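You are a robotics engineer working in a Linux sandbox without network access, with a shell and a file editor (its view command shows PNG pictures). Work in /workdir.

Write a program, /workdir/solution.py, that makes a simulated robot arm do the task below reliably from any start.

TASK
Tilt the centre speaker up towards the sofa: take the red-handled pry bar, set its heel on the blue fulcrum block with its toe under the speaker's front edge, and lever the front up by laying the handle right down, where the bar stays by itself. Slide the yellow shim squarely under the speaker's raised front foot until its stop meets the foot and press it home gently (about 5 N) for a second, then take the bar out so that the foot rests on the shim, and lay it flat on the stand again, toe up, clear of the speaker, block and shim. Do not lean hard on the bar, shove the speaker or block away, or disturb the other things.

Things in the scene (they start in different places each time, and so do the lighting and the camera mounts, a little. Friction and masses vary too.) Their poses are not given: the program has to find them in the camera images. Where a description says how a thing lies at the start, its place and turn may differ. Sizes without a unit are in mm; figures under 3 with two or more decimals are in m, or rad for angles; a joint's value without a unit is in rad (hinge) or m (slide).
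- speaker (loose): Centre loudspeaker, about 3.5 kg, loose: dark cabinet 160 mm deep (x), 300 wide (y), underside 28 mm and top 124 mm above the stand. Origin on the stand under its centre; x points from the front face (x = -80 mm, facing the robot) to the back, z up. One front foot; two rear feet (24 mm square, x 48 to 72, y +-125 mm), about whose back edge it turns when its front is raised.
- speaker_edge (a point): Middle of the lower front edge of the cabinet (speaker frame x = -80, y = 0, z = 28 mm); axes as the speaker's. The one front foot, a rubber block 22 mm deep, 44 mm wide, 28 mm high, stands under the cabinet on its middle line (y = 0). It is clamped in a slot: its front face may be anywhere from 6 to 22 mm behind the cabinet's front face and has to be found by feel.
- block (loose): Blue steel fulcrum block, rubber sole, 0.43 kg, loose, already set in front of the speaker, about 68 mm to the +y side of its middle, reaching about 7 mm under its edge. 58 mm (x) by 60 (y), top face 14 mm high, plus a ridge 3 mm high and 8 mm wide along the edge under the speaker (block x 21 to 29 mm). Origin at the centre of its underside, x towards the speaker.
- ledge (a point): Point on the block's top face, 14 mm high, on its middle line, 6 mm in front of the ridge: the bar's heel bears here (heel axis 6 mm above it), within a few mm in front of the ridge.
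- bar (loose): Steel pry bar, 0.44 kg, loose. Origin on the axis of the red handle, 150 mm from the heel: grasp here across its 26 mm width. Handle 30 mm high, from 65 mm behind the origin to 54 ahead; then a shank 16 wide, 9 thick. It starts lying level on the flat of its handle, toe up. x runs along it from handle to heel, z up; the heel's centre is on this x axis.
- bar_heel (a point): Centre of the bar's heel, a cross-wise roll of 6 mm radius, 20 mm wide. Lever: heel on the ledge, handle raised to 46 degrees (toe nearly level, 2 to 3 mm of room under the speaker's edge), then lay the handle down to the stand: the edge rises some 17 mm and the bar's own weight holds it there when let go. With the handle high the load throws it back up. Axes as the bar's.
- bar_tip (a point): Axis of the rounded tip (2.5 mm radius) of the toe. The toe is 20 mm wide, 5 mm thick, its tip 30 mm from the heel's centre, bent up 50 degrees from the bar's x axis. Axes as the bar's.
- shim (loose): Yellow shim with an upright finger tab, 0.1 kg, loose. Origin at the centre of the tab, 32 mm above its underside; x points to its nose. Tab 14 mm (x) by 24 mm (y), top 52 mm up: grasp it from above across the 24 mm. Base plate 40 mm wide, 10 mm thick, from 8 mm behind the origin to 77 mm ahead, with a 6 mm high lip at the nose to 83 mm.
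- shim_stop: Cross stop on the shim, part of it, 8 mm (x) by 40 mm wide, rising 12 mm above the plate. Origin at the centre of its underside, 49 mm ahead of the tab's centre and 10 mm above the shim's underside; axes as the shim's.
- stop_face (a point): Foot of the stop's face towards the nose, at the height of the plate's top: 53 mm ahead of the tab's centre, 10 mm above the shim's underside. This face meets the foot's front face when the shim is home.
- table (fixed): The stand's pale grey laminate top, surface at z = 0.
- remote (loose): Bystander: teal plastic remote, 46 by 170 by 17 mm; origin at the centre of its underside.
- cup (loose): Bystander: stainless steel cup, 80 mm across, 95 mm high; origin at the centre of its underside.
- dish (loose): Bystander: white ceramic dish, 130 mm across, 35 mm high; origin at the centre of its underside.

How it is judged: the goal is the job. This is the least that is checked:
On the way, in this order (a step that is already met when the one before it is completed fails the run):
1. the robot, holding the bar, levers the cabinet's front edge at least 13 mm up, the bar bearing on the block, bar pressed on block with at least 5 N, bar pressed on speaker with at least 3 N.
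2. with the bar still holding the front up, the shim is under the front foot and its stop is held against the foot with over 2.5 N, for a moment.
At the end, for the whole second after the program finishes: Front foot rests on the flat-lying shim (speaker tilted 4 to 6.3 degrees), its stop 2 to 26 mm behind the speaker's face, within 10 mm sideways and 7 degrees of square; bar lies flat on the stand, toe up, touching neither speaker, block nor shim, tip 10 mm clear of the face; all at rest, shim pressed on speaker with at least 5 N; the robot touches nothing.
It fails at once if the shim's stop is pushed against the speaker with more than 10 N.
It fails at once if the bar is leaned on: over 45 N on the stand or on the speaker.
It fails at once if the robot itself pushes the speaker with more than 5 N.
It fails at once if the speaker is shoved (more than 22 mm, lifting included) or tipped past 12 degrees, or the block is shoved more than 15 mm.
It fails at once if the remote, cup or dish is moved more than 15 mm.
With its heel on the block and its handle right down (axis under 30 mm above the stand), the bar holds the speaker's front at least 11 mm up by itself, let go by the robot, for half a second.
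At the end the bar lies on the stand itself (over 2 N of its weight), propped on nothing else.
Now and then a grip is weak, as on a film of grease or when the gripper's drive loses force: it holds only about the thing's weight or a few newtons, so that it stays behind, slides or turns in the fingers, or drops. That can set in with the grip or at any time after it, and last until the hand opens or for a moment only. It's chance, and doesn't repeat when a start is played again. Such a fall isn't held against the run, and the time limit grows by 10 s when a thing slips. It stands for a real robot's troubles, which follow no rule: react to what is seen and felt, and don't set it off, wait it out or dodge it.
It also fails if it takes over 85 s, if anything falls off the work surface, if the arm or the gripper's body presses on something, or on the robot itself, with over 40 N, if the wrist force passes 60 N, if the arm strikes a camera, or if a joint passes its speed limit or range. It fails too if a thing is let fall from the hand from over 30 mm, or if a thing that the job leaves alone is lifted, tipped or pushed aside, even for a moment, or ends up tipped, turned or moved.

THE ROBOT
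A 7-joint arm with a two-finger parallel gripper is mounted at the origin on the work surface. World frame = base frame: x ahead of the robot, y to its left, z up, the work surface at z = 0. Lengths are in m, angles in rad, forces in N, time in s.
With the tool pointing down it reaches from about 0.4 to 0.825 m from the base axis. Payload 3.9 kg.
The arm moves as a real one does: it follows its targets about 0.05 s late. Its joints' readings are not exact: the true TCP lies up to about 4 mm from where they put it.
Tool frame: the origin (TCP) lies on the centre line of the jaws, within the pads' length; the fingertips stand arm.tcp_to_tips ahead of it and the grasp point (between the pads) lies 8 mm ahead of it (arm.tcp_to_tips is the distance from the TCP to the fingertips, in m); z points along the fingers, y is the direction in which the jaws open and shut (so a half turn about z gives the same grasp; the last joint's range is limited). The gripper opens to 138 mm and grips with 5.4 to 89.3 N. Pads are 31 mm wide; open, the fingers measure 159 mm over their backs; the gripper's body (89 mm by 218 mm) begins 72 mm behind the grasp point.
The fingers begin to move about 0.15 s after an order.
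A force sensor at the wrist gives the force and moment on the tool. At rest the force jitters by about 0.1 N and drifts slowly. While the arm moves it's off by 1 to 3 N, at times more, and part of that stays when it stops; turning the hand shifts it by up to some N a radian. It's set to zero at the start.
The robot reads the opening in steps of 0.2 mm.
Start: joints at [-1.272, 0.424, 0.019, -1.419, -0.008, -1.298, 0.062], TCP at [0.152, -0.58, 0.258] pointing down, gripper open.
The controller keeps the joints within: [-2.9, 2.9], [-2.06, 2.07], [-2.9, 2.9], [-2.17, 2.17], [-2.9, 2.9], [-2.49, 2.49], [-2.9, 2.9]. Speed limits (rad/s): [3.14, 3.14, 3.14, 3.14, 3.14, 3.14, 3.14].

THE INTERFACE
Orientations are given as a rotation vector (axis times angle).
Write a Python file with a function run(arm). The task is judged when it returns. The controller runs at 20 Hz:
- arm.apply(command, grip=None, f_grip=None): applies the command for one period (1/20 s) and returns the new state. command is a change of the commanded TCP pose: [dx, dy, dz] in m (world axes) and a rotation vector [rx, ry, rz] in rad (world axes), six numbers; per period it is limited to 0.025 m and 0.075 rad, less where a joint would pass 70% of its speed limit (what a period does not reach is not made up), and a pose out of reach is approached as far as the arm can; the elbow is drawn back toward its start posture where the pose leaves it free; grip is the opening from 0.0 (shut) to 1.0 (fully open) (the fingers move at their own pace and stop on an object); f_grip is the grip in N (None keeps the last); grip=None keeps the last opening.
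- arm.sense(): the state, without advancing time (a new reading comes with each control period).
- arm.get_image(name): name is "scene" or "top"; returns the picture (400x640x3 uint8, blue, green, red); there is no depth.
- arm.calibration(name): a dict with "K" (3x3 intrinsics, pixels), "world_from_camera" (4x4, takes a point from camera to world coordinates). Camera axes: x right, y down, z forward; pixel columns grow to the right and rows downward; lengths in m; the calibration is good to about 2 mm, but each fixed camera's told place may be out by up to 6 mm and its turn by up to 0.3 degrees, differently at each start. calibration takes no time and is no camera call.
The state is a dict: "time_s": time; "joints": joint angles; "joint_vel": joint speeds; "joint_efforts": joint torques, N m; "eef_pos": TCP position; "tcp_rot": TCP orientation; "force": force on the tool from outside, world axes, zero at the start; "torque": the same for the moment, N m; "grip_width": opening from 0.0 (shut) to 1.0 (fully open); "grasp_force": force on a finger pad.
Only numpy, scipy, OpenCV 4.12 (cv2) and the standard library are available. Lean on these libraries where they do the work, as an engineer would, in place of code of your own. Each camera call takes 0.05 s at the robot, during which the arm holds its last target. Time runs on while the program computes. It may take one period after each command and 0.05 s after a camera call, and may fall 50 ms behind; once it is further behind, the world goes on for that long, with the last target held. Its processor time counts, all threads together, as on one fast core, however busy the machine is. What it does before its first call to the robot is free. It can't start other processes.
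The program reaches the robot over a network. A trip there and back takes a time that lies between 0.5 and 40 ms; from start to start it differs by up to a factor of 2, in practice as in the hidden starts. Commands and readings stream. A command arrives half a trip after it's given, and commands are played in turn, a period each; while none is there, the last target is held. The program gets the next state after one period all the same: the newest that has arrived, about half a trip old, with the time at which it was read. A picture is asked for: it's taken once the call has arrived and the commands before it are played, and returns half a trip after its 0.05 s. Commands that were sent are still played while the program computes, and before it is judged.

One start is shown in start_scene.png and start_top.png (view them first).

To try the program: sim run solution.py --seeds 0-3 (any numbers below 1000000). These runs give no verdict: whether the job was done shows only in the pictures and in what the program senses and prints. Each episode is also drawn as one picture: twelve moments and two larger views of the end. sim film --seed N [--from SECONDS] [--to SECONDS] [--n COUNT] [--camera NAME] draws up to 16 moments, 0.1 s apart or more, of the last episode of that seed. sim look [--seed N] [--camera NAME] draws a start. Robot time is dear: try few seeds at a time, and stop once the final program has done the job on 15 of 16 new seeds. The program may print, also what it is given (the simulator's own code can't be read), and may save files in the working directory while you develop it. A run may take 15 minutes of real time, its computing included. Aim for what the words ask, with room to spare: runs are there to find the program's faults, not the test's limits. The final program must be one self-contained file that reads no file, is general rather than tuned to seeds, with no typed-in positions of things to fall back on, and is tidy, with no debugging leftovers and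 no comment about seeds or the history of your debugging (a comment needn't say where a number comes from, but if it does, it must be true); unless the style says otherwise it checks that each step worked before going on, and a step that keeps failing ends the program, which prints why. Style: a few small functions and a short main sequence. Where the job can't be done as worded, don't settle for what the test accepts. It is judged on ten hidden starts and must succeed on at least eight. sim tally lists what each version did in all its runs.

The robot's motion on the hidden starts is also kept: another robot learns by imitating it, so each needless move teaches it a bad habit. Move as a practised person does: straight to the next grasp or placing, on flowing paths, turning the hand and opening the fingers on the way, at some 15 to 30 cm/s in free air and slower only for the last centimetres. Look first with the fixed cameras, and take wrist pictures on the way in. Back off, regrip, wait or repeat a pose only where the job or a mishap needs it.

View /workdir/start_scene.png

View /workdir/start_top.png

```bash
cd /workdir; ls -la; sim --help; sim run --help; sim film --help; sim look --help; nproc; python3 -c "import numpy, scipy, cv2; print(numpy.__version__, scipy.__version__, cv2.__version__)"
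```

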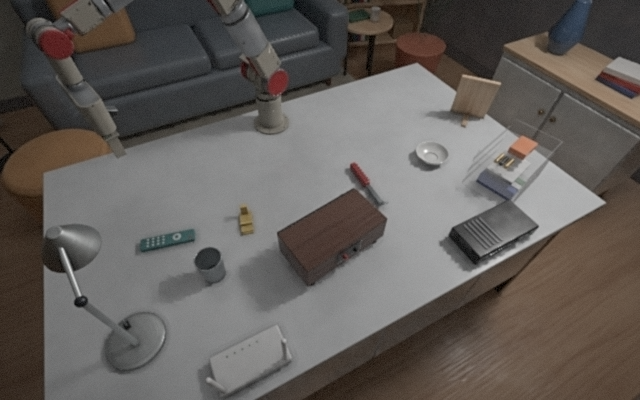

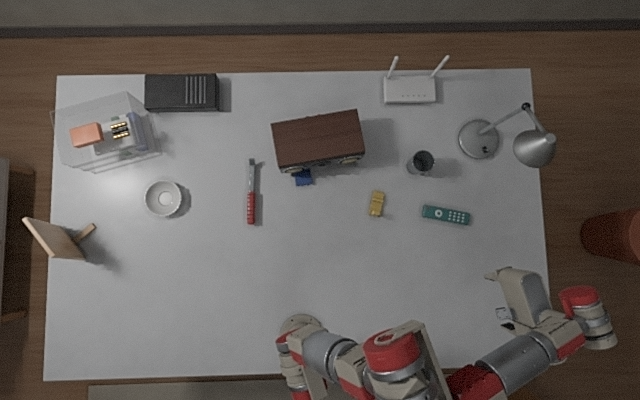

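```text
total 712
drwxr-xr-x  3 agent agent   4096 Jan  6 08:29 .
drwxr-xr-x 23 root  root    4096 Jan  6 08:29 ..
drwxr-xr-x  2 agent agent   4096 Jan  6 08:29 pics
-rw-r--r--  1 agent agent 354127 Jan  1  1970 start_scene.png
-rw-r--r--  1 agent agent 357511 Jan  1  1970 start_top.png
usage: sim [-h] {run,look,film,tally} ...

positional arguments:
  {run,look,film,tally}

options:
  -h, --help            show this help message and exit
usage: sim run [-h] [--seeds SEEDS] [--film] program

positional arguments:
  program

options:
  -h, --help     show this help message and exit
  --seeds SEEDS
  --film
usage: sim film [-h] [--seed SEED] [--from START] [--to STOP] [--n N]
                [--camera CAMERA]

options:
  -h, --help       show this help message and exit
  --seed SEED
  --from START
  --to STOP
  --n N
  --camera CAMERA
usage: sim look [-h] [--seed SEED] [--camera CAMERA]

options:
  -h, --help       show this help message and exit
  --seed SEED
  --camera CAMERA
4
2.3.5 1.16.1 4.12.0
```

```bash
cd /workdir; mkdir -p data; cat > grab.py <<'E'
import numpy as np, pickle, time, os
def run(arm):
    s=arm.sense()
    print(s, arm.tcp_to_tips, [a for a in dir(arm) if not a.startswith('_')])
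    d={'state':s}
    for n in ('scene','top'):
        d[n]=[arm.get_image(n) for _ in range(4)]
        d[n+'_cal']=arm.calibration(n)
        print(d[n+'_cal'])
    k=len(os.listdir('data'))
    pickle.dump(d,open('data/g%d_%d.pkl'%(k,int(time.time()*1000)%100000),'wb'))
E
sim run grab.py --seeds 0-0; ls data pics
```

```text
seed 0: ran (1.77 s)
  peaks (forces smoothed over 0.04 s; joint_speed as a share of its limit): {'wrist_N': 0.11, 'joint_speed': 0.0}
  printed:
    {'time_s': 0.0, 'joints': array([-1.27189613,  0.42435657,  0.02605364, -1.4279811 , -0.00340547,
           -1.29610868,  0.06584524]), 'joint_vel': array([-0.00220787, -0.00206766, -0.00158762, -0.00029479,  0.00125275,
            0.00488617,  0.00035367]), 'joint_efforts': array([-4.27436336e-02, -4.21461510e+01, -1.58247066e+00,  1.21724081e+01,
           -8.69031650e-01, -1.65269665e-01,  4.13448507e-02]), 'eef_pos': array([ 0.15667738, -0.57620849,  0.25376066]), 'tcp_rot': array([-2.48066573e+00,  1.91143557e+00,  2.23570565e-03]), 'force': array([0., 0., 0.]), 'torque': array([-0.00164018, -0.00106093, -0.00246709]), 'grasp_force': 0.0, 'grip_width': 1.0000581479866257} 0.019 ['Unreachable', 'apply', 'calibration', 'get_image', 'sense', 'tcp_to_tips']
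    {'K': array([[341.53073117,   0.        , 320.49038293],
           [  0.        , 341.53073117, 198.52522645],
           [  0.        ,   0.        ,   1.        ]]), 'world_from_camera': array([[ 0.46390957,  0.68707594, -0.55920888,  1.16212437],
           [ 0.88587583, -0.35733703,  0.2958619 , -0.38570066],
           [ 0.00345355, -0.63264279, -0.77443603,  0.97876609],
           [ 0.        ,  0.        ,  0.        ,  1.        ]])}
    {'K': array([[341.47830577,   0.        , 313.81192301],
           [  0.        , 341.47830577, 198.82704603],
           [  0.        ,   0.        ,   1.        ]]), 'world_from_camera': array([[-0.0073308 , -0.99176978,  0.12782398,  0.35501863],
           [-0.9999715 ,  0.00703959, -0.00272984, -0.04348988],
           [ 0.00180754, -0.12784035, -0.99179311,  1.2185811 ],
           [ 0.        ,  0.        ,  0.        ,  1.        ]])}
1 run
data:
g0_84073.pkl

pics:
```

```bash
cd /workdir; sim run grab.py --seeds 1-7 | grep -A2 "K'" | head -60; ls data pics; sim look --seed 0; sim look --seed 0 --camera top; ls . pics
```

```text
    {'K': array([[341.53073117,   0.        , 320.49038293],
           [  0.        , 341.53073117, 198.52522645],
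           [  0.        ,   0.        ,   1.        ]]), 'world_from_camera': array([[ 0.48984156,  0.66227374, -0.5669645 ,  1.16491779],
--
    {'K': array([[341.47830577,   0.        , 313.81192301],
           [  0.        , 341.47830577, 198.82704603],
           [  0.        ,   0.        ,   1.        ]]), 'world_from_camera': array([[-2.00115458e-02, -9.90424803e-01,  1.36595194e-01,
--
    {'K': array([[341.53073117,   0.        , 320.49038293],
           [  0.        , 341.53073117, 198.52522645],
           [  0.        ,   0.        ,   1.        ]]), 'world_from_camera': array([[ 0.45957144,  0.68332065, -0.56733322,  1.18143269],
--
    {'K': array([[341.47830577,   0.        , 313.81192301],
           [  0.        , 341.47830577, 198.82704603],
           [  0.        ,   0.        ,   1.        ]]), 'world_from_camera': array([[ 0.01450534, -0.99110086,  0.13232036,  0.348942  ],
--
    {'K': array([[341.53073117,   0.        , 320.49038293],
           [  0.        , 341.53073117, 198.52522645],
           [  0.        ,   0.        ,   1.        ]]), 'world_from_camera': array([[ 0.46378905,  0.68318124, -0.56405949,  1.18065652],
--
    {'K': array([[341.47830577,   0.        , 313.81192301],
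           [  0.        , 341.47830577, 198.82704603],
           [  0.        ,   0.        ,   1.        ]]), 'world_from_camera': array([[ 0.023314  , -0.99442515,  0.10283523,  0.36197172],
--
    {'K': array([[341.53073117,   0.        , 320.49038293],
           [  0.        , 341.53073117, 198.52522645],
           [  0.        ,   0.        ,   1.        ]]), 'world_from_camera': array([[ 0.45972516,  0.67048143, -0.58232931,  1.17822786],
--
    {'K': array([[341.47830577,   0.        , 313.81192301],
           [  0.        , 341.47830577, 198.82704603],
           [  0.        ,   0.        ,   1.        ]]), 'world_from_camera': array([[ 0.01194179, -0.99023331,  0.13890783,  0.33856868],
--
    {'K': array([[341.53073117,   0.        , 320.49038293],
           [  0.        , 341.53073117, 198.52522645],
           [  0.        ,   0.        ,   1.        ]]), 'world_from_camera': array([[ 0.4650591 ,  0.68584722, -0.55976212,  1.16845603],
--
    {'K': array([[341.47830577,   0.        , 313.81192301],
           [  0.        , 341.47830577, 198.82704603],
           [  0.        ,   0.        ,   1.        ]]), 'world_from_camera': array([[-0.01613921, -0.99222499,  0.1234062 ,  0.3474659 ],
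--
    {'K': array([[341.53073117,   0.        , 320.49038293],
           [  0.        , 341.53073117, 198.52522645],
           [  0.        ,   0.        ,   1.        ]]), 'world_from_camera': array([[ 0.47921628,  0.67642958, -0.55928059,  1.16378686],
--
    {'K': array([[341.47830577,   0.        , 313.81192301],
           [  0.        , 341.47830577, 198.82704603],
           [  0.        ,   0.        ,   1.        ]]), 'world_from_camera': array([[ 0.01268608, -0.99360397,  0.11220608,  0.37463252],
--
    {'K': array([[341.53073117,   0.        , 320.49038293],
           [  0.        , 341.53073117, 198.52522645],
           [  0.        ,   0.        ,   1.        ]]), 'world_from_camera': array([[ 0.49808792,  0.65927784, -0.5632594 ,  1.15637335],
--
    {'K': array([[341.47830577,   0.        , 313.81192301],
           [  0.        , 341.47830577, 198.82704603],
           [  0.        ,   0.        ,   1.        ]]), 'world_from_camera': array([[ 0.02967376, -0.98970672,  0.14000025,  0.3343089 ],
data:
g0_84073.pkl
g1_2804.pkl
g2_3205.pkl
g3_3906.pkl
g4_4314.pkl
g5_9981.pkl
g6_10290.pkl
g7_10785.pkl

pics:
picture: /workdir/pics/look_1.png
picture: /workdir/pics/look_2.png
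.:
data
grab.py
pics
start_scene.png
start_top.png

pics:
look_1.png
look_2.png
```

```bash
cd /workdir; cat > v.py <<'E'
import pickle,glob,cv2,numpy as np
fs=sorted(glob.glob('data/g*.pkl'))
D=[pickle.load(open(f,'rb')) for f in fs]
for n in ('top','scene'):
    ims=[d[n][0] for d in D]
    cv2.imwrite('pics/all_%s.png'%n,np.vstack([np.hstack(ims[i:i+2]) for i in range(0,8,2)]))
d=D[0]
a=np.mean(d['top'],0); print(np.std(np.array(d['top'],float),0,ddof=1).mean())
cv2.imwrite('pics/z.png',np.vstack([cv2.resize(np.clip(x[95:245,220:420]*1.5,0,255).astype('uint8'),None,fx=6,fy=6,interpolation=cv2.INTER_CUBIC) for x in (a,)]))
E
python3 v.py
```

View /workdir/pics/all_top.png

View /workdir/pics/all_scene.png

View /workdir/pics/z.png

```text
2.449816062700605
```

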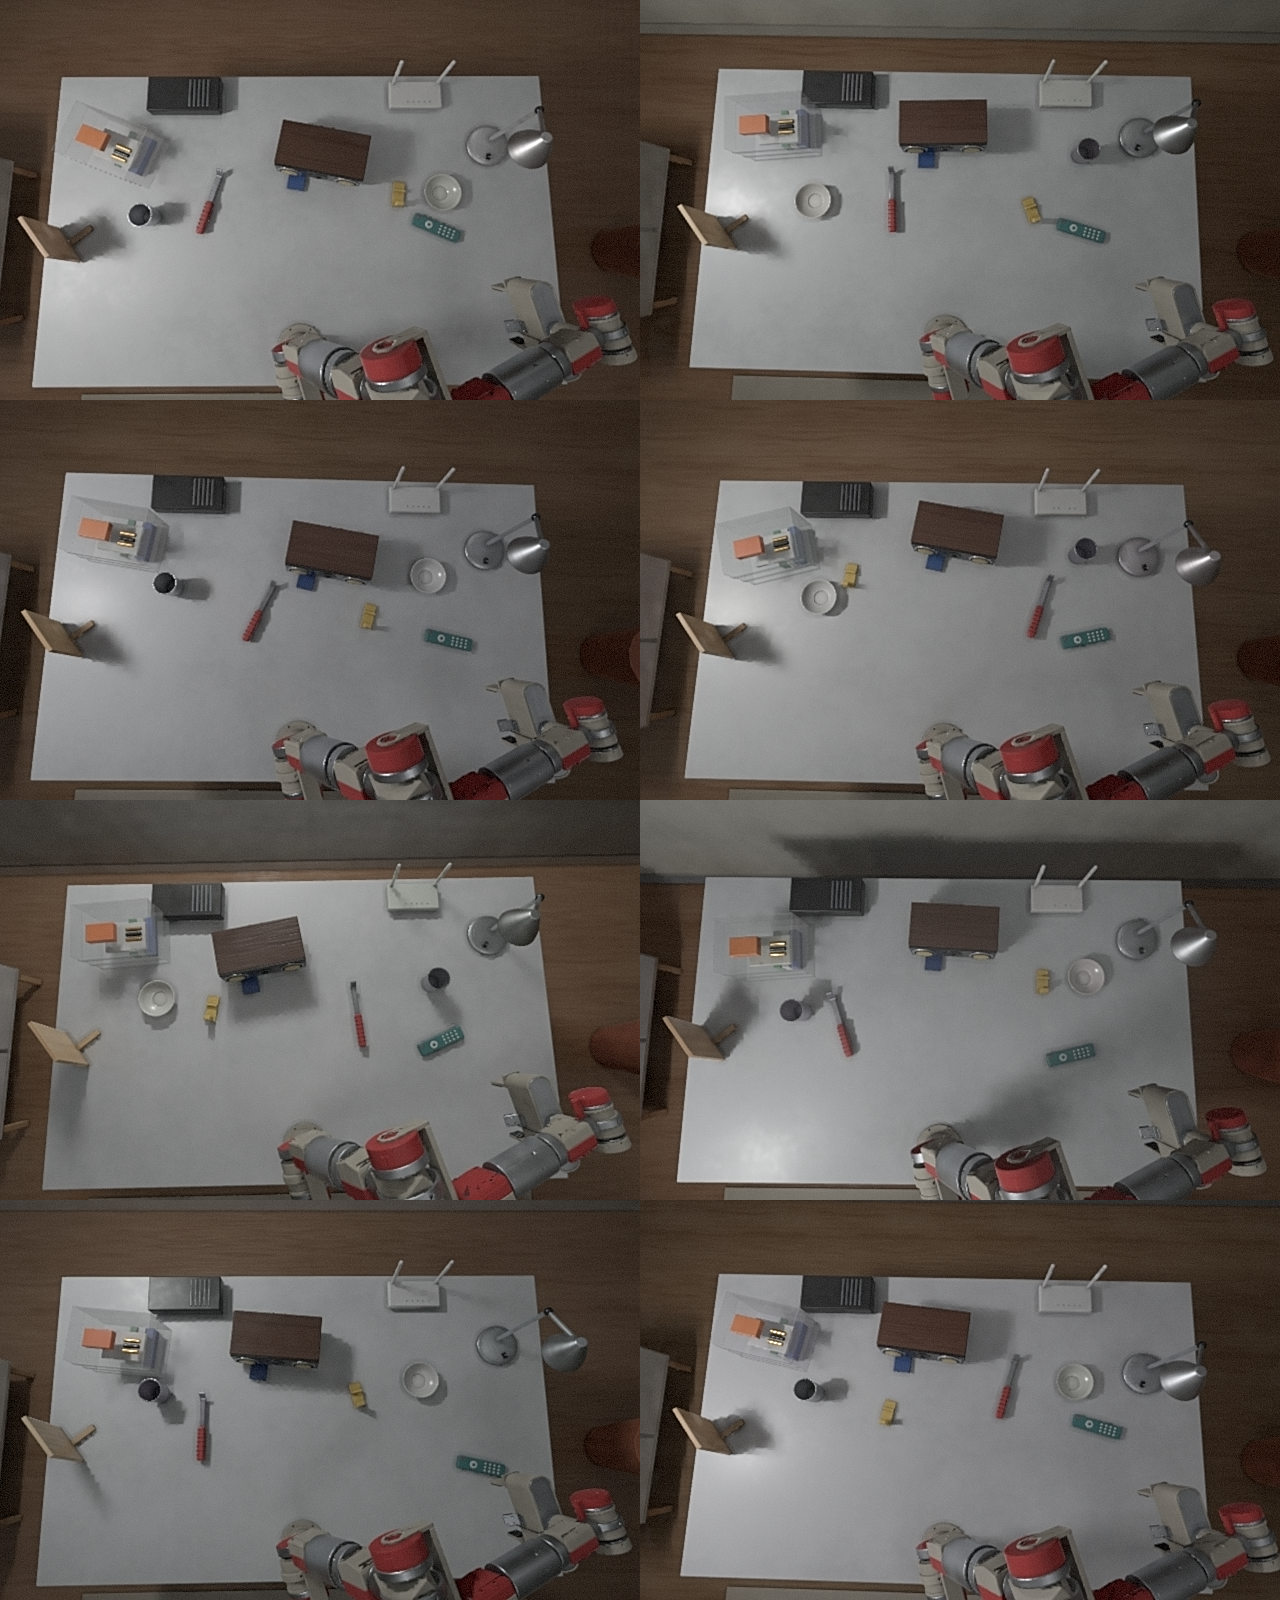

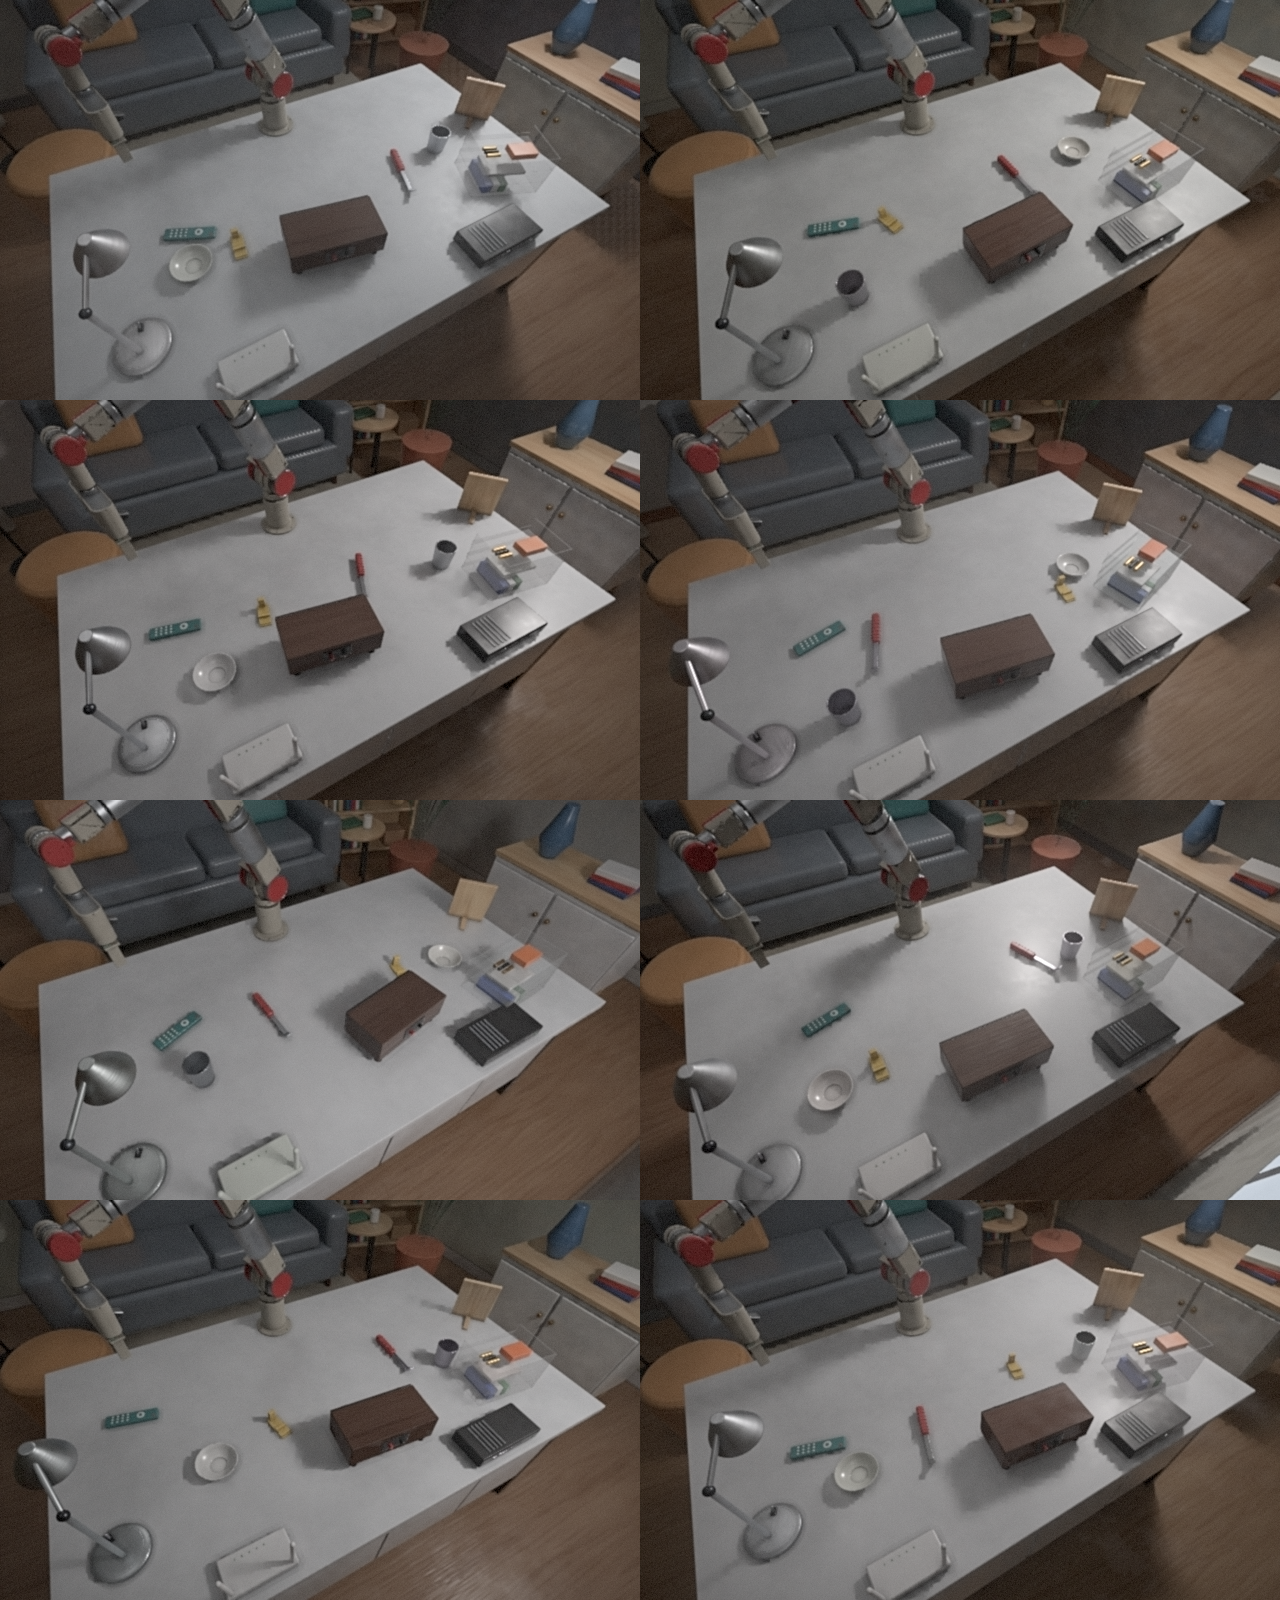

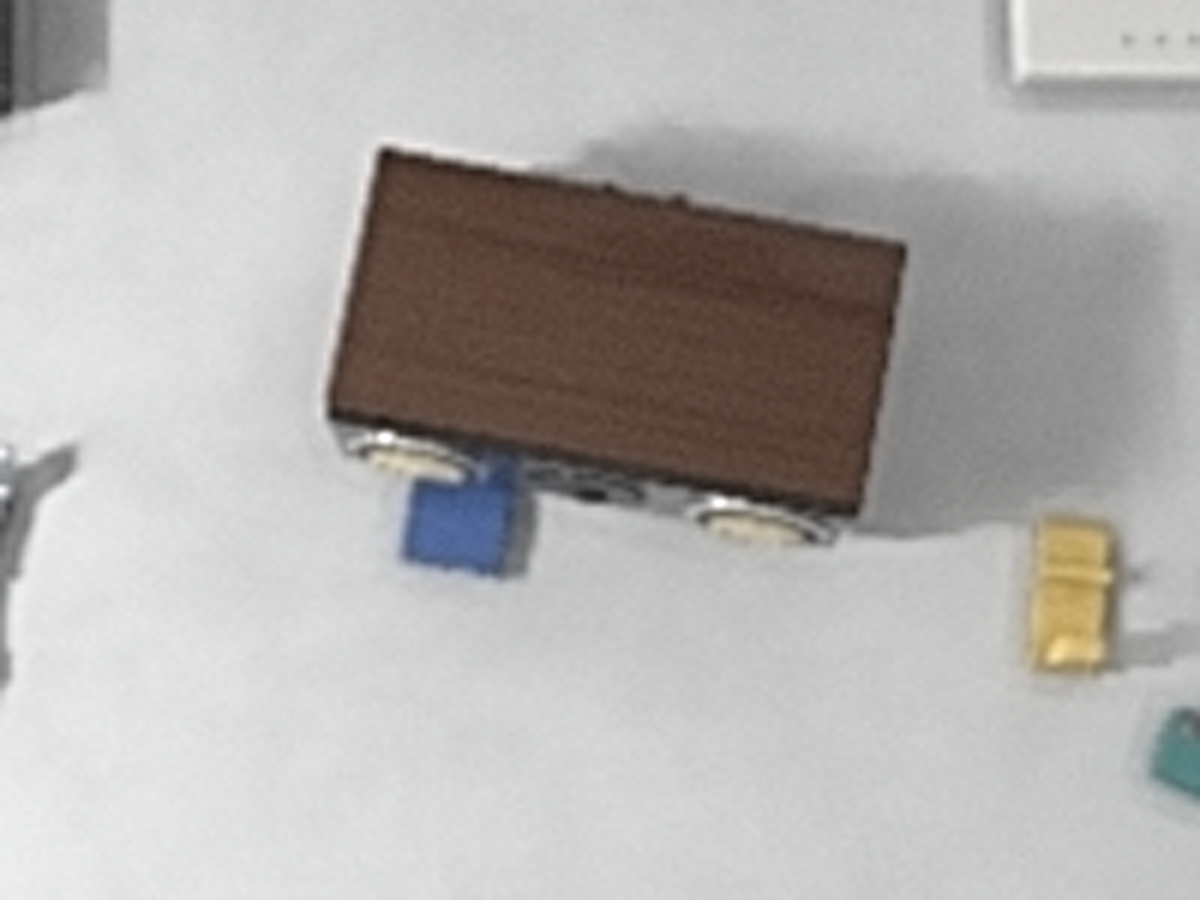

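```bash
cd /workdir; cat > v.py <<'E'
import pickle,glob,cv2,numpy as np
fs=sorted(glob.glob('data/g*.pkl'))
D=[pickle.load(open(f,'rb')) for f in fs]
def crop(k,n,u,v,r=40):
    a=np.mean(D[k][n],0)[v-r:v+r,u-r:u+r]
    return cv2.resize(np.clip(a*1.5,0,255).astype('uint8'),(480,480),interpolation=cv2.INTER_NEAREST)
r1=np.hstack([crop(0,'top',212,202),crop(4,'top',358,215),crop(4,'top',212,208,20)])
r2=np.hstack([crop(0,'scene',402,172),crop(4,'scene',270,215),crop(0,'scene',238,244,20)])
cv2.imwrite('pics/z.png',np.vstack([r1,r2]))
for k,d in enumerate(D):
    a=np.mean(d['top'],0); print(k,a[280:300,250:400].mean((0,1)).round())
a=np.mean(D[0]['top'],0)
print(a[218,205],a[195,398],a[184,297],a[150,320],a[138,90],a[225,440])
E
python3 v.py
```

View /workdir/pics/z.png

```text
0 [137. 137. 136.]
1 [129. 129. 128.]
2 [125. 124. 123.]
3 [127. 127. 127.]
4 [132. 133. 132.]
5 [130. 130. 129.]
6 [122. 122. 120.]
7 [137. 135. 135.]
[ 69.75  70.   121.75] [ 62.75 107.5  126.5 ] [104.    70.5   54.25] [38.5  46.25 61.5 ] [ 83.5 116.5 177. ] [131.25 131.75 112.75]
```

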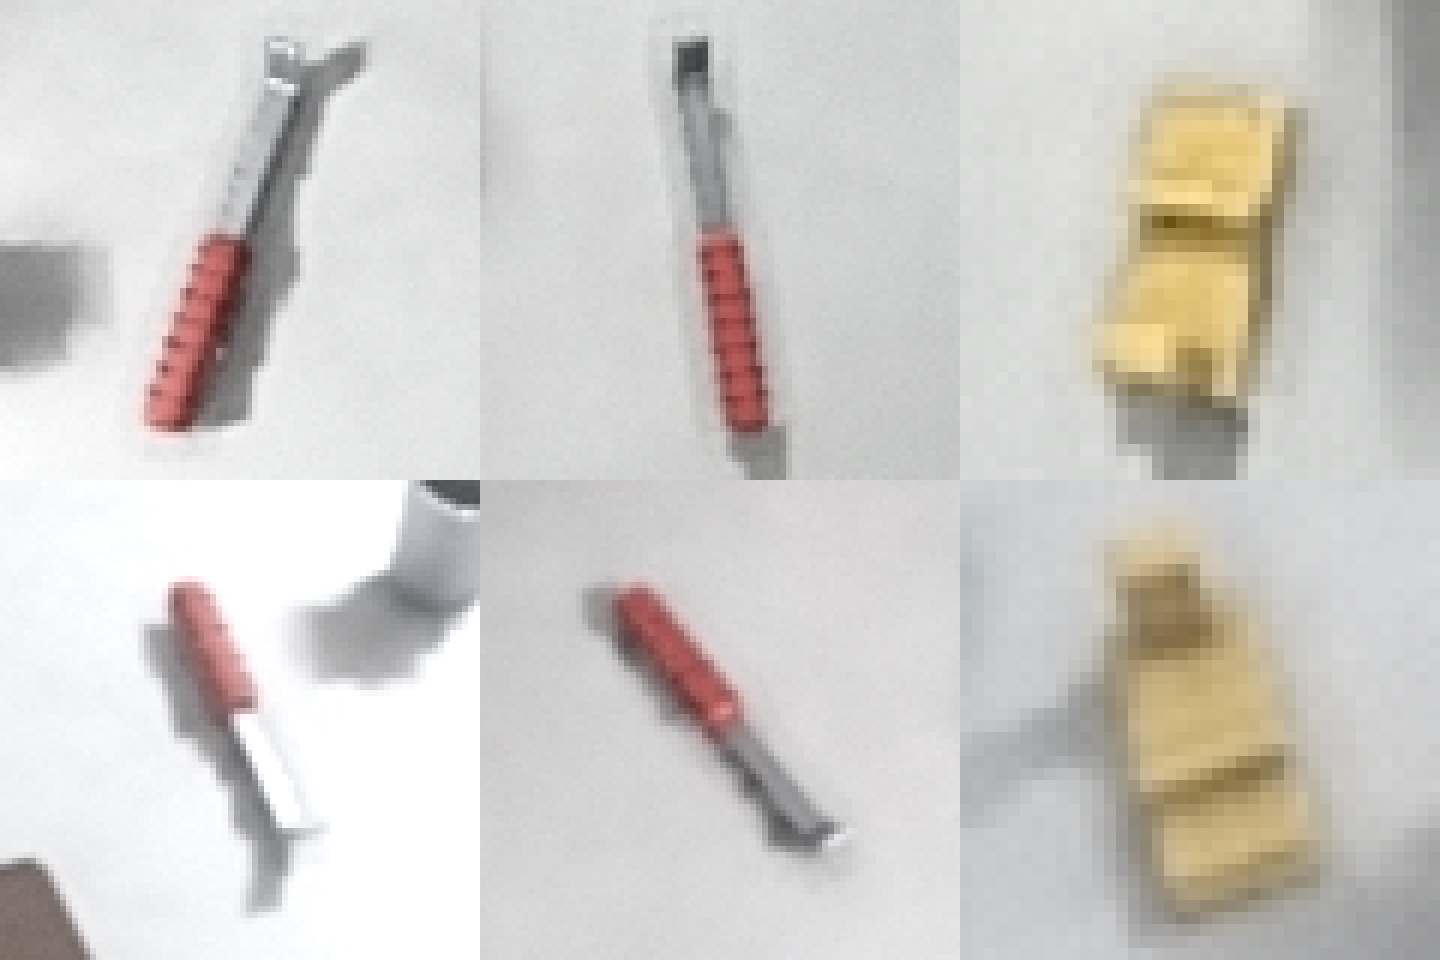

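```bash
cd /workdir; cat > per.py <<'E'
import itertools, cv2, numpy as np
from scipy.optimize import least_squares
from scipy.spatial.transform import Rotation as Rot
from scipy.special import ndtr
def box(x,y,z): return np.array(list(itertools.product(x,y,z)))/1000
HANDLE=[np.vstack([box((-65,54),(-13,13),(-9,9)),box((-65,54),(-8,8),(-15,15))])]
SHIM=[box((-8,77),(-20,20),(-32,-22)),box((77,83),(-20,20),(-32,-26)),box((-7,7),(-12,12),(-22,20)),box((45,53),(-20,20),(-22,-10))]
BLOCK=[box((-29,29),(-30,30),(0,14))]
CAB=[box((-80,80),(-150,150),(28,124))]
LID=[box((-80,80),(-150,150),(123,124))]
class View:
    def __init__(s,img,cal):
        s.img=img.astype(np.float32); s.K=cal['K']; T=cal['world_from_camera']; s.R=T[:3,:3]; s.c=T[:3,3]
    def project(s,p):
        q=(p-s.c)@s.R@s.K.T
        return q[...,:2]/q[...,2:]
    def on_plane(s,uv,z):
        uv=np.asarray(uv,float)
        d=np.concatenate([uv,np.ones_like(uv[...,:1])],-1)@np.linalg.inv(s.K).T@s.R.T
        return s.c+d*(z-s.c[2])/d[...,2:]
def colour(img,name):
    b,g,r=np.moveaxis(img,-1,0)
    if name=='red': return (r-g-1.5*abs(g-b))/(r+20)
    if name=='yellow': return (np.minimum(r,g)-b-0.5*np.maximum(0,r-1.3*g)*4)/(r+20)
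    if name=='blue': return (b-r-2*np.maximum(0,g-0.5*(b+r)))/(b+20)
    if name=='brown': return (r-b)/(r+20)
def sdist(view,solids,p,R,px):
    out=np.full(len(px),np.inf)
    for s in solids:
        uv=view.project(p+s@R.T)
        h=uv[cv2.convexHull(uv.astype(np.float32),returnPoints=False)[:,0]]
        e=np.roll(h,-1,0)-h
        n=np.stack([e[:,1],-e[:,0]],1)/np.linalg.norm(e,axis=1)[:,None]
        out=np.minimum(out,(px@n.T-(h*n).sum(1)).max(1))
    return out
def rz(a): return Rot.from_rotvec([0,0,a]).as_matrix()
def fit(view,solids,score,x0,z,band=5):
    x=np.array([*x0,0.])
    for it in range(2):
        p=np.array([x[0],x[1],z]);R=rz(x[2])
        uv=view.project(p+np.vstack(solids)@R.T)
        lo=np.maximum(uv.min(0).astype(int)-band,0);hi=np.minimum(uv.max(0).astype(int)+band+1,[640,400])
        px=np.mgrid[lo[0]:hi[0],lo[1]:hi[1]].reshape(2,-1).T
        d=sdist(view,solids,p,R,px); k=abs(d)<band; px=px[k]; d=d[k]
        sc=score[px[:,1],px[:,0]]
        a,b=np.median(sc[d>2]),np.median(sc[d<-1.5])
        sc=np.clip((sc-a)/(b-a),0,1)
        f=lambda x: ndtr((x[3]-sdist(view,solids,np.array([x[0],x[1],z]),rz(x[2]),px))/1.0)-sc
        r=least_squares(f,x,x_scale=[.003,.003,.03,1],loss='soft_l1',f_scale=.2,xtol=1e-4,ftol=1e-4)
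        x=r.x
    return x,np.sqrt(np.mean(r.fun**2))
def blobs(view,score,th,z):
    m=(cv2.GaussianBlur(score,(0,0),.8)>th).astype(np.uint8)
    n,lab,st,_=cv2.connectedComponentsWithStats(m)
    out=[]
    for i in range(1,n):
        if st[i,4]<25: continue
        v,u=np.nonzero(lab==i)
        P=view.on_plane(np.stack([u,v],1),z)[:,:2]
        c=P.mean(0); w,V=np.linalg.eigh(np.cov(P.T))
        a=np.arctan(V[1,1]/V[0,1])
        out.append((c,a,np.sqrt(12*w[::-1])))
    return out
if __name__=='__main__':
    import pickle,glob,time
    np.set_printoptions(precision=1,suppress=True,linewidth=200)
    rows=[]
    for f in sorted(glob.glob('data/g*.pkl')):
        d=pickle.load(open(f,'rb'))
        V={n:View(np.mean(d[n][:2],0),d[n+'_cal']) for n in ('top','scene')}
        print(f); res={}
        for nm,col,th,z,z0,size,sol in [('bar','red',.22,.02,.015,(.119,.03),HANDLE),('shim','yellow',.2,.015,.032,(.09,.045),SHIM),('spk','brown',.14,.124,0,(.3,.16),CAB),('block','blue',.2,.014,0,(.06,.05),BLOCK)]:
            B=[b for b in blobs(V['top'],colour(V['top'].img,col),th,z) if .25<b[0][0]<.9 and abs(b[0][1])<.6]
            B.sort(key=lambda b:np.abs(np.log(b[2]/size)).sum())
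            c,a,sz=B[0]
            if nm=='spk': a=a-np.sign(a)*np.pi/2
            if nm=='block': a=res['spk'][2]
            if nm=='shim': c=c-.033*np.array([np.cos(a),np.sin(a)])
            s='  %5s n=%d sz %s'%(nm,len(B),sz*1000)
            for n in V:
                if nm=='block' and n=='scene': continue
                t=time.time()
                x,e=fit(V[n],LID if nm=='spk' and n=='top' else sol,colour(V[n].img,col),[*c,a],z0)
                if n=='top': res[nm]=x; s+=' top %s e%.2f'%(x*[1000,1000,57.3,1],e)
                else: s+=' scene-top %s e%.2f t%.2f'%((x-res[nm]*[1,1,1,0])*[1000,1000,57.3,1],e,time.time()-t)
            if nm=='block': s+=' in spk %s'%(rz(-res['spk'][2])[:2,:2]@(x-res['spk'])[:2]*1000)
            print(s)
        v=V['top'];rows.append(np.vstack([np.clip(colour(v.img,c)[70:280,90:500]*500,0,255) for c in('red','yellow','blue','brown')]))
    cv2.imwrite('pics/z.png',np.hstack([rows[i] for i in (0,3,4,6)]))
E
python3 per.py
```

View /workdir/pics/z.png

```text
data/g0_84073.pkl
    bar n=1 sz [111.4  28.6] top [453.3 336.8 -17.7  -0.2] e0.07 scene-top [-20.8   8.8  -1.9  -0.4] e0.12 t0.02
   shim n=1 sz [78.2 36.6] top [ 491.2 -344.9   -6.9    0.1] e0.09 scene-top [-13.    1.2  -0.6  -0. ] e0.10 t0.07
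    spk n=6 sz [294.9 151.8] top [660.5 -76.2 -11.3  -0.8] e0.11 scene-top [-11.3   2.2   0.3  -0.9] e0.12 t0.04
  block n=1 sz [65.3 50.8] top [574.8  16.   -8.4  -0.2] e0.17 in spk [-102.    73.6]
data/g1_2804.pkl
    bar n=1 sz [114.8  25.3] top [430.  200.7   3.4  -0.2] e0.07 scene-top [-0.2  1.1 -2.  -0.4] e0.11 t0.02
   shim n=1 sz [81.7 36.6] top [ 422.5 -313.8   19.3    0.2] e0.10 scene-top [ 3.   4.7  0.2 -0.1] e0.09 t0.05
    spk n=6 sz [294.4 150.7] top [739.8  22.    1.9  -0.8] e0.12 scene-top [-1.1  4.   1.  -1. ] e0.18 t0.04
  block n=1 sz [73.6 55.3] top [636.5  84.8   4.3   0.1] e0.19 in spk [-101.1   66.2]
data/g2_3205.pkl
    bar n=1 sz [112.6  26.5] top [419.1 170.9 -25.1  -0.1] e0.07 scene-top [-13.6   6.5  -0.7  -0.4] e0.12 t0.02
   shim n=1 sz [77. 35.] top [ 420.  -237.6  -12.5    0.1] e0.10 scene-top [-6.3  6.6 -2.4 -0.1] e0.11 t0.06
    spk n=6 sz [293.6 148.5] top [ 669.5 -101.7   -9.4   -0.9] e0.10 scene-top [-7.6  4.1  0.8 -1.2] e0.17 t0.04
  block n=1 sz [64.5 52. ] top [580.6 -15.4 -10.2  -0.2] e0.17 in spk [-101.8   70.6]
data/g3_3906.pkl
    bar n=1 sz [112.8  27.2] top [ 437.1 -320.5  -19.    -0.2] e0.08 scene-top [-7.8  1.4  0.4 -0.4] e0.12 t0.02
   shim n=1 sz [78.2 37.2] top [560.5 361.9  -6.5   0.1] e0.09 scene-top [-6.   9.9 -3.3  0.1] e0.11 t0.08
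    spk n=7 sz [292.6 150.1] top [738.3 -36.8  -9.9  -0.9] e0.13 scene-top [-0.1  6.7  1.  -1. ] e0.17 t0.05
  block n=1 sz [61.5 55.5] top [651.2  44.5 -10.9  -0.1] e0.14 in spk [-99.8  65.1]
data/g4_4314.pkl
    bar n=1 sz [113.2  24.5] top [ 395.9 -193.3    6.9   -0.3] e0.06 scene-top [ 6.2 -8.4 -0.4 -0.5] e0.10 t0.03
   shim n=1 sz [81.8 36.6] top [445.3 345.8  -8.6   0.1] e0.09 scene-top [ 5.7 -8.5 -0.5 -0.3] e0.17 t0.06
    spk n=6 sz [282.8 130.1] top [678.2 153.6   9.9  -1. ] e0.19 scene-top [ 5.  -7.7  1.  -0.8] e0.21 t0.05
  block n=1 sz [59.4 52.7] top [565.5 200.7  13.3  -0.1] e0.15 in spk [-103.    65.7]
data/g5_9981.pkl
    bar n=1 sz [107.7  24.1] top [365.6 336.9  19.7  -0.4] e0.07 scene-top [ 3.8 -2.8 -1.2 -0.9] e0.11 t0.02
   shim n=1 sz [73.4 31.8] top [ 545.4 -368.2   -2.2    0.1] e0.09 scene-top [ 3.1  3.1 -0.2 -0.1] e0.10 t0.05
    spk n=5 sz [285.1 140.4] top [745.2 -46.   -2.6  -0.8] e0.16 scene-top [ 2.3  4.6  0.3 -1. ] e0.16 t0.04
  block n=1 sz [51.9 43.7] top [645.7  27.9  -3.   -0.5] e0.15 in spk [-102.7   69.4]
data/g6_10290.pkl
    bar n=1 sz [110.7  28.3] top [353.  355.   -0.7  -0.2] e0.07 scene-top [-4.2 -3.5 -2.1 -0.2] e0.10 t0.02
   shim n=1 sz [79.4 35.9] top [ 477.7 -208.2   13.4    0.2] e0.09 scene-top [ 1.7 -3.2  0.6  0. ] e0.09 t0.06
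    spk n=6 sz [289.9 145.4] top [700.3  80.8  -5.4  -0.9] e0.13 scene-top [ 0.4  1.6  0.8 -1.3] e0.14 t0.04
  block n=1 sz [60.3 52.8] top [604.2 156.2  -5.9  -0.2] e0.14 in spk [-102.8   66.1]
data/g7_10785.pkl
    bar n=1 sz [114.2  26.7] top [ 504.3 -198.9  -14.9   -0.1] e0.07 scene-top [-9.9  7.3 -0.3 -0.3] e0.13 t0.02
   shim n=1 sz [77.8 34.6] top [415.5 221.  -12.1   0.1] e0.09 scene-top [-0.7  7.9 -1.2 -0.3] e0.10 t0.07
    spk n=6 sz [297.1 152.7] top [725.8  84.5  -6.1  -0.7] e0.12 scene-top [ 0.4  5.4  0.  -1. ] e0.12 t0.03
  block n=1 sz [66.9 54.7] top [633.1 169.2  -1.9  -0.1] e0.16 in spk [-101.1   74.3]
[ WARN:0@3.241] global loadsave.cpp:1063 imwrite_ Unsupported depth image for selected encoder is fallbacked to CV_8U.
```

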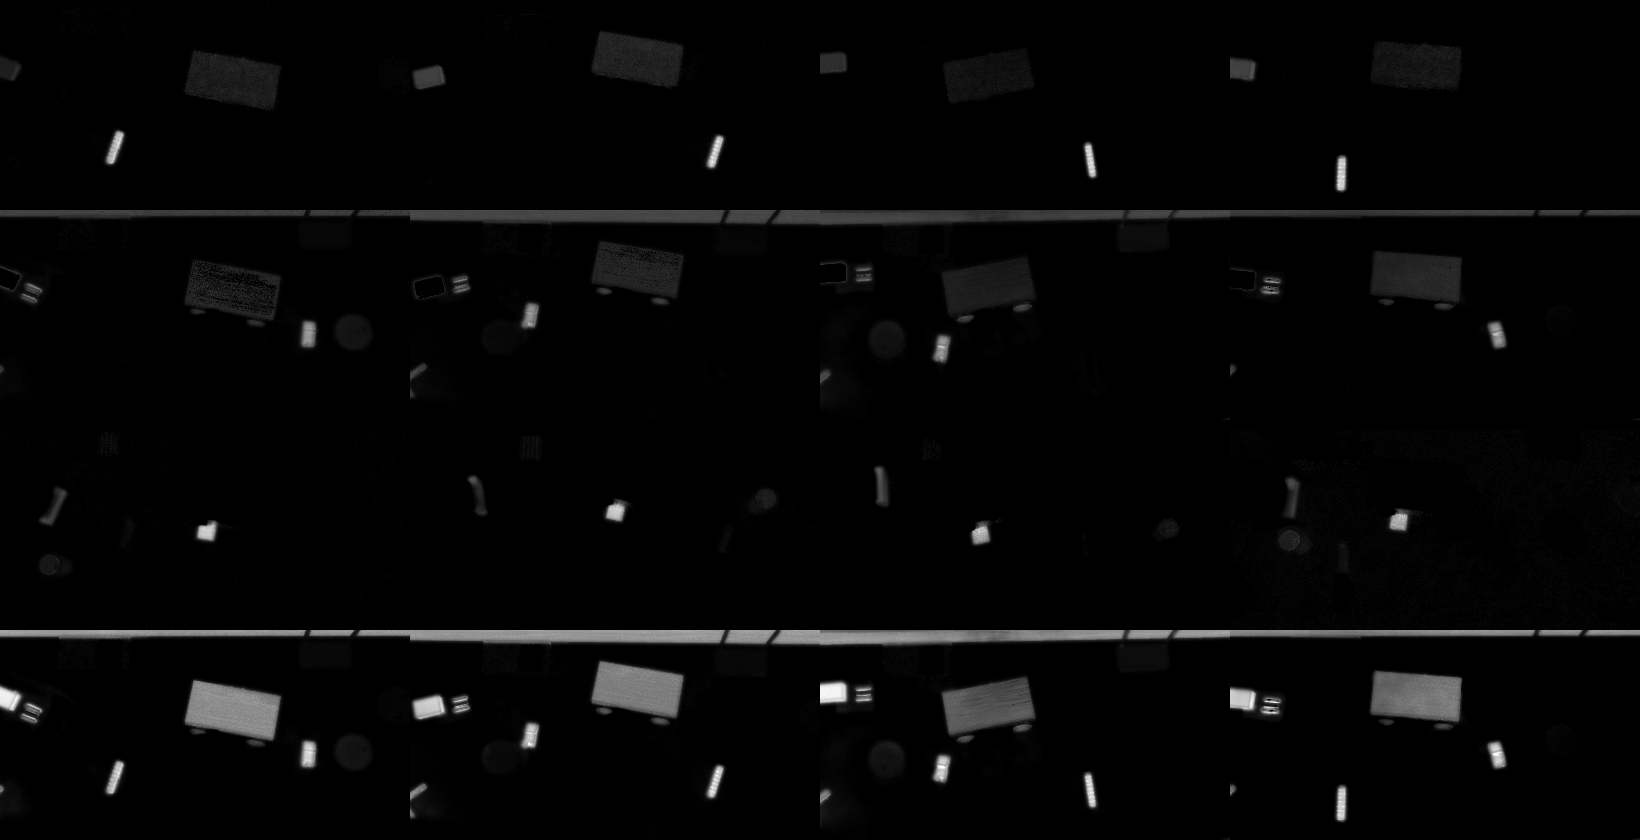

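```bash
cd /workdir; mkdir -p logs; cat > wrap.py <<'E'

# ---- development logging wrapper
import pickle as _pk, time as _tm
class _Log:
    def __init__(s,arm): s.a=arm; s.L=[]; s.I=[]; s.tcp_to_tips=arm.tcp_to_tips
    def apply(s,c,grip=None,f_grip=None):
        st=s.a.apply(c,grip=grip,f_grip=f_grip); s.L.append((np.array(c),grip,f_grip,dict(st))); return st
    def sense(s): return s.a.sense()
    def get_image(s,n):
        im=s.a.get_image(n); s.I.append((s.a.sense()['time_s'],n,im)); return im
    def calibration(s,n): return s.a.calibration(n)
_run=run
def run(arm):
    a=_Log(arm)
    try: _run(a)
    finally:
        cal={n:arm.calibration(n) for n in('top','scene')}
        name='logs/%06d.pkl'%(abs(int(cal['top']['world_from_camera'][0,3]*1e7))%1000000)
        _pk.dump(dict(L=a.L,I=a.I,cal=cal),open(name,'wb')); print(name)
E
sed '/^if __name__/,$d' per.py > exp_head.py
cat > exp1.py <<'E'
from scipy.interpolate import BSpline
DOWN=np.diag([1.,-1,-1])
def frame(yaw,pitch): return Rot.from_euler('ZY',[yaw,pitch]).as_matrix()
class Hand:
    def __init__(s,arm):
        s.arm=arm; s.st=arm.sense(); R=Rot.from_rotvec(s.st['tcp_rot']).as_matrix()
        s.p=s.st['eef_pos'].copy(); s.R=R
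        s.q=np.array([*(s.p+R[:,2]*.008),np.arctan2(R[1,0],R[0,0]),0])
    def step(s,q,grip=None,f=None):
        R=frame(*q[3:])@DOWN; p=q[:3]-.008*R[:,2]
        s.st=s.arm.apply(np.r_[p-s.p,Rot.from_matrix(R@s.R.T).as_rotvec()],grip=grip,f_grip=f)
        s.p,s.R,s.q=p,R,np.array(q)
    def wait(s,t,**k):
        for _ in range(round(t*20)): s.step(s.q,**k)
    def move(s,*pts,v=.28,**k):
        P=np.array([s.q,*pts]); n=len(P); d=min(2,n-1)
        c=BSpline(np.r_[[0]*d,np.linspace(0,1,n-d+1),[1]*d],P,d)(np.linspace(0,1,200))
        L=np.r_[0,np.cumsum(np.linalg.norm(np.diff(c,axis=0)*[1,1,1,.3,.3],axis=1))]
        N=int((L[-1]/v+.5)*20); w=np.minimum(1,np.minimum(np.arange(N)+.5,N-.5-np.arange(N))/10); w=np.sin(w*np.pi/2)**2
        for l in np.cumsum(w)/w.sum()*L[-1]: s.step(np.array([np.interp(l,L,x) for x in c.T]),**k)
def run(arm):
    np.set_printoptions(precision=4,suppress=True)
    V={n:View(arm.get_image(n),arm.calibration(n)) for n in ('top','scene')}
    res={}
    for nm,col,th,z,z0,size,sol in [('bar','red',.22,.02,.015,(.119,.03),HANDLE),('spk','brown',.14,.124,0,(.3,.16),LID),('block','blue',.2,.014,0,(.06,.05),BLOCK)]:
        B=[b for b in blobs(V['top'],colour(V['top'].img,col),th,z) if .25<b[0][0]<.9 and abs(b[0][1])<.6]
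        B.sort(key=lambda b:np.abs(np.log(b[2]/size)).sum()); c,a,sz=B[0]
        if nm=='spk': a=a-np.sign(a)*np.pi/2
        if nm=='block': a=res['spk'][2]
        res[nm]=fit(V['top'],sol,colour(V['top'].img,col),[*c,a],z0)[0]
    print(res)
    h=Hand(arm); b=res['bar']; k=res['block']; yaw=res['spk'][2]
    T=lambda m:print(m,h.st['time_s'],h.st['eef_pos']-h.p,h.st['force'],h.st['torque'],h.st['grip_width']*138,h.st['grasp_force'])
    h.move([.5,-.3,.26,-.5,0],[b[0],b[1],.24,b[2],0],[b[0],b[1],.019,b[2],0],grip=.5); T('at bar')
    h.wait(.3); T('w'); h.wait(1,grip=0,f=80); T('gripped')
    A=np.radians(46); heel=np.array([.15,0,-.004]); u=rz(yaw)[:,0]
    def at(H,a): return np.r_[H-frame(yaw,a)@heel,yaw,a]
    H=np.array([k[0],k[1],.02])-.02*u
    h.move(h.q+[0,0,.06,0,0]);T('lift');h.wait(.5);T('w')
    h.move(h.q+[0,0,.08,0,0],at(H-.05*u+[0,0,.06],A),at(H+[0,0,.015],A)); T('pre'); h.wait(.5); T('w')
    f0=h.st['force'].copy()
    for i in range(70):
        h.step(h.q-[0,0,.0004,0,0])
        if h.st['force'][2]-f0[2]>4: break
    T('touch'); h.wait(.5); T('w'); print(h.q[:3]+frame(yaw,A)@heel-H)
    h.move(h.q+[0,0,.0015,0,0]); h.wait(.3);T('up'); f0=h.st['force'].copy()
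    for i in range(90):
        h.step(h.q+np.r_[u*.0005,0,0])
        if (h.st['force']-f0)@u<-4: break
    T('ridge'); h.wait(.5); T('w'); H2=h.q[:3]+frame(yaw,A)@heel; print(rz(-yaw)@(H2-H))
    H2=H2-.001*u-[0,0,.001]
    for a in np.radians(np.arange(46,0,-.6)):
        h.step(at(H2,a))
        if np.linalg.norm(h.st['force']-f0)>30: break
    T('lever'); h.wait(.5); T('w'); h.wait(1,grip=.4); T('open'); h.move(h.q+[0,0,.1,0,0]); arm.get_image('top');arm.get_image('scene')
    h.move([.45,-.25,.15,0,0]); arm.get_image('top');arm.get_image('scene')
E
cat exp_head.py exp1.py wrap.py > dev.py; sim run dev.py --seeds 1-1
```

```text
seed 1: ran (26.65 s)
  peaks (forces smoothed over 0.04 s; joint_speed as a share of its limit): {'wrist_N': 21.15, 'joint_speed': 0.57}
  printed:
    {'bar': array([ 0.3959, -0.1934,  0.1195, -0.2977]), 'spk': array([ 0.6782,  0.1536,  0.1719, -1.0042]), 'block': array([ 0.5655,  0.2008,  0.2284, -0.1056])}
    at bar 3.6667 [-0.0026 -0.0021  0.0066] [ 0.4203  3.435  -0.8312] [ 0.0444 -0.0233  0.0663] 68.88565198430004 0.0
    w 3.9667 [-0.0061 -0.0029  0.0036] [ 0.626   3.5014 -0.5801] [ 0.0474 -0.0041  0.0559] 68.88565198430004 0.0
    gripped 4.9667 [-0.0047 -0.0046  0.0036] [-0.0484  2.7217 -2.3391] [0.0294 0.1708 0.061 ] 25.80252943741823 78.4988848183395
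    lift 5.6667 [-0.0043 -0.0022  0.0019] [ 0.4182  3.0733 -3.9407] [0.036  0.1949 0.0635] 25.80252943741823 78.4964670081824
    w 6.1667 [-0.0042 -0.0039  0.0036] [ 0.3777  3.1579 -4.4732] [0.0264 0.216  0.0676] 25.80252943741823 78.4977671635566
    pre 8.4667 [-0.0017 -0.0041  0.0044] [ 1.5565  3.4928 -6.9838] [ 0.332  -1.4374  0.0495] 25.80252943741823 78.49813814723876
    w 8.9667 [-0.0039 -0.0041  0.0036] [ 1.0282  3.4713 -6.3784] [ 0.353  -1.4132  0.0346] 25.80252943741823 78.49785783215533
    touch 10.6167 [-0.0045 -0.0041  0.0053] [ 0.2574  3.4761 -1.3627] [ 0.2403 -0.7652  0.048 ] 25.80252943741823 78.49897675111833
    w 11.1167 [-0.0053 -0.0036  0.0045] [-2.4014  1.7877  3.3091] [-0.1457  0.0438  0.1007] 26.039249890972524 78.56310877554279
    [ 0.     -0.      0.0018]
    up 11.9167 [-0.0054 -0.004   0.0029] [-2.0565  2.4408  2.6909] [-0.015  -0.1384  0.0549] 25.80252943741823 78.5456400590283
    ridge 16.4167 [-0.0089 -0.0045  0.0046] [-4.6818  2.5909  3.2584] [0.01   0.544  0.0178] 25.80252943741823 78.4993926967536
    w 16.9167 [-0.0075 -0.0041  0.0038] [-3.7655  2.7208  3.5663] [0.0277 0.305  0.01  ] 25.80252943741823 78.51421740630485
    [0.045  0.     0.0033]
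    lever 20.7667 [-0.0109 -0.0055  0.0023] [-10.4222   0.4123   7.7045] [-0.3545  1.2229 -0.1341] 25.80252943741823 79.96673226356506
    w 21.2667 [-0.0111 -0.006   0.0009] [-9.0364  1.3489  5.5978] [-0.1447  1.2278 -0.0727] 25.80252943741823 79.96880650520325
    open 22.2667 [-0.0035 -0.0037  0.0038] [ 0.9047  3.2144 -0.2223] [ 0.0456 -0.0076  0.0524] 55.15586567815089 0.0
    logs/375126.pkl
seed 1 drawn, picture: /workdir/pics/film_9_1.png
1 run
```

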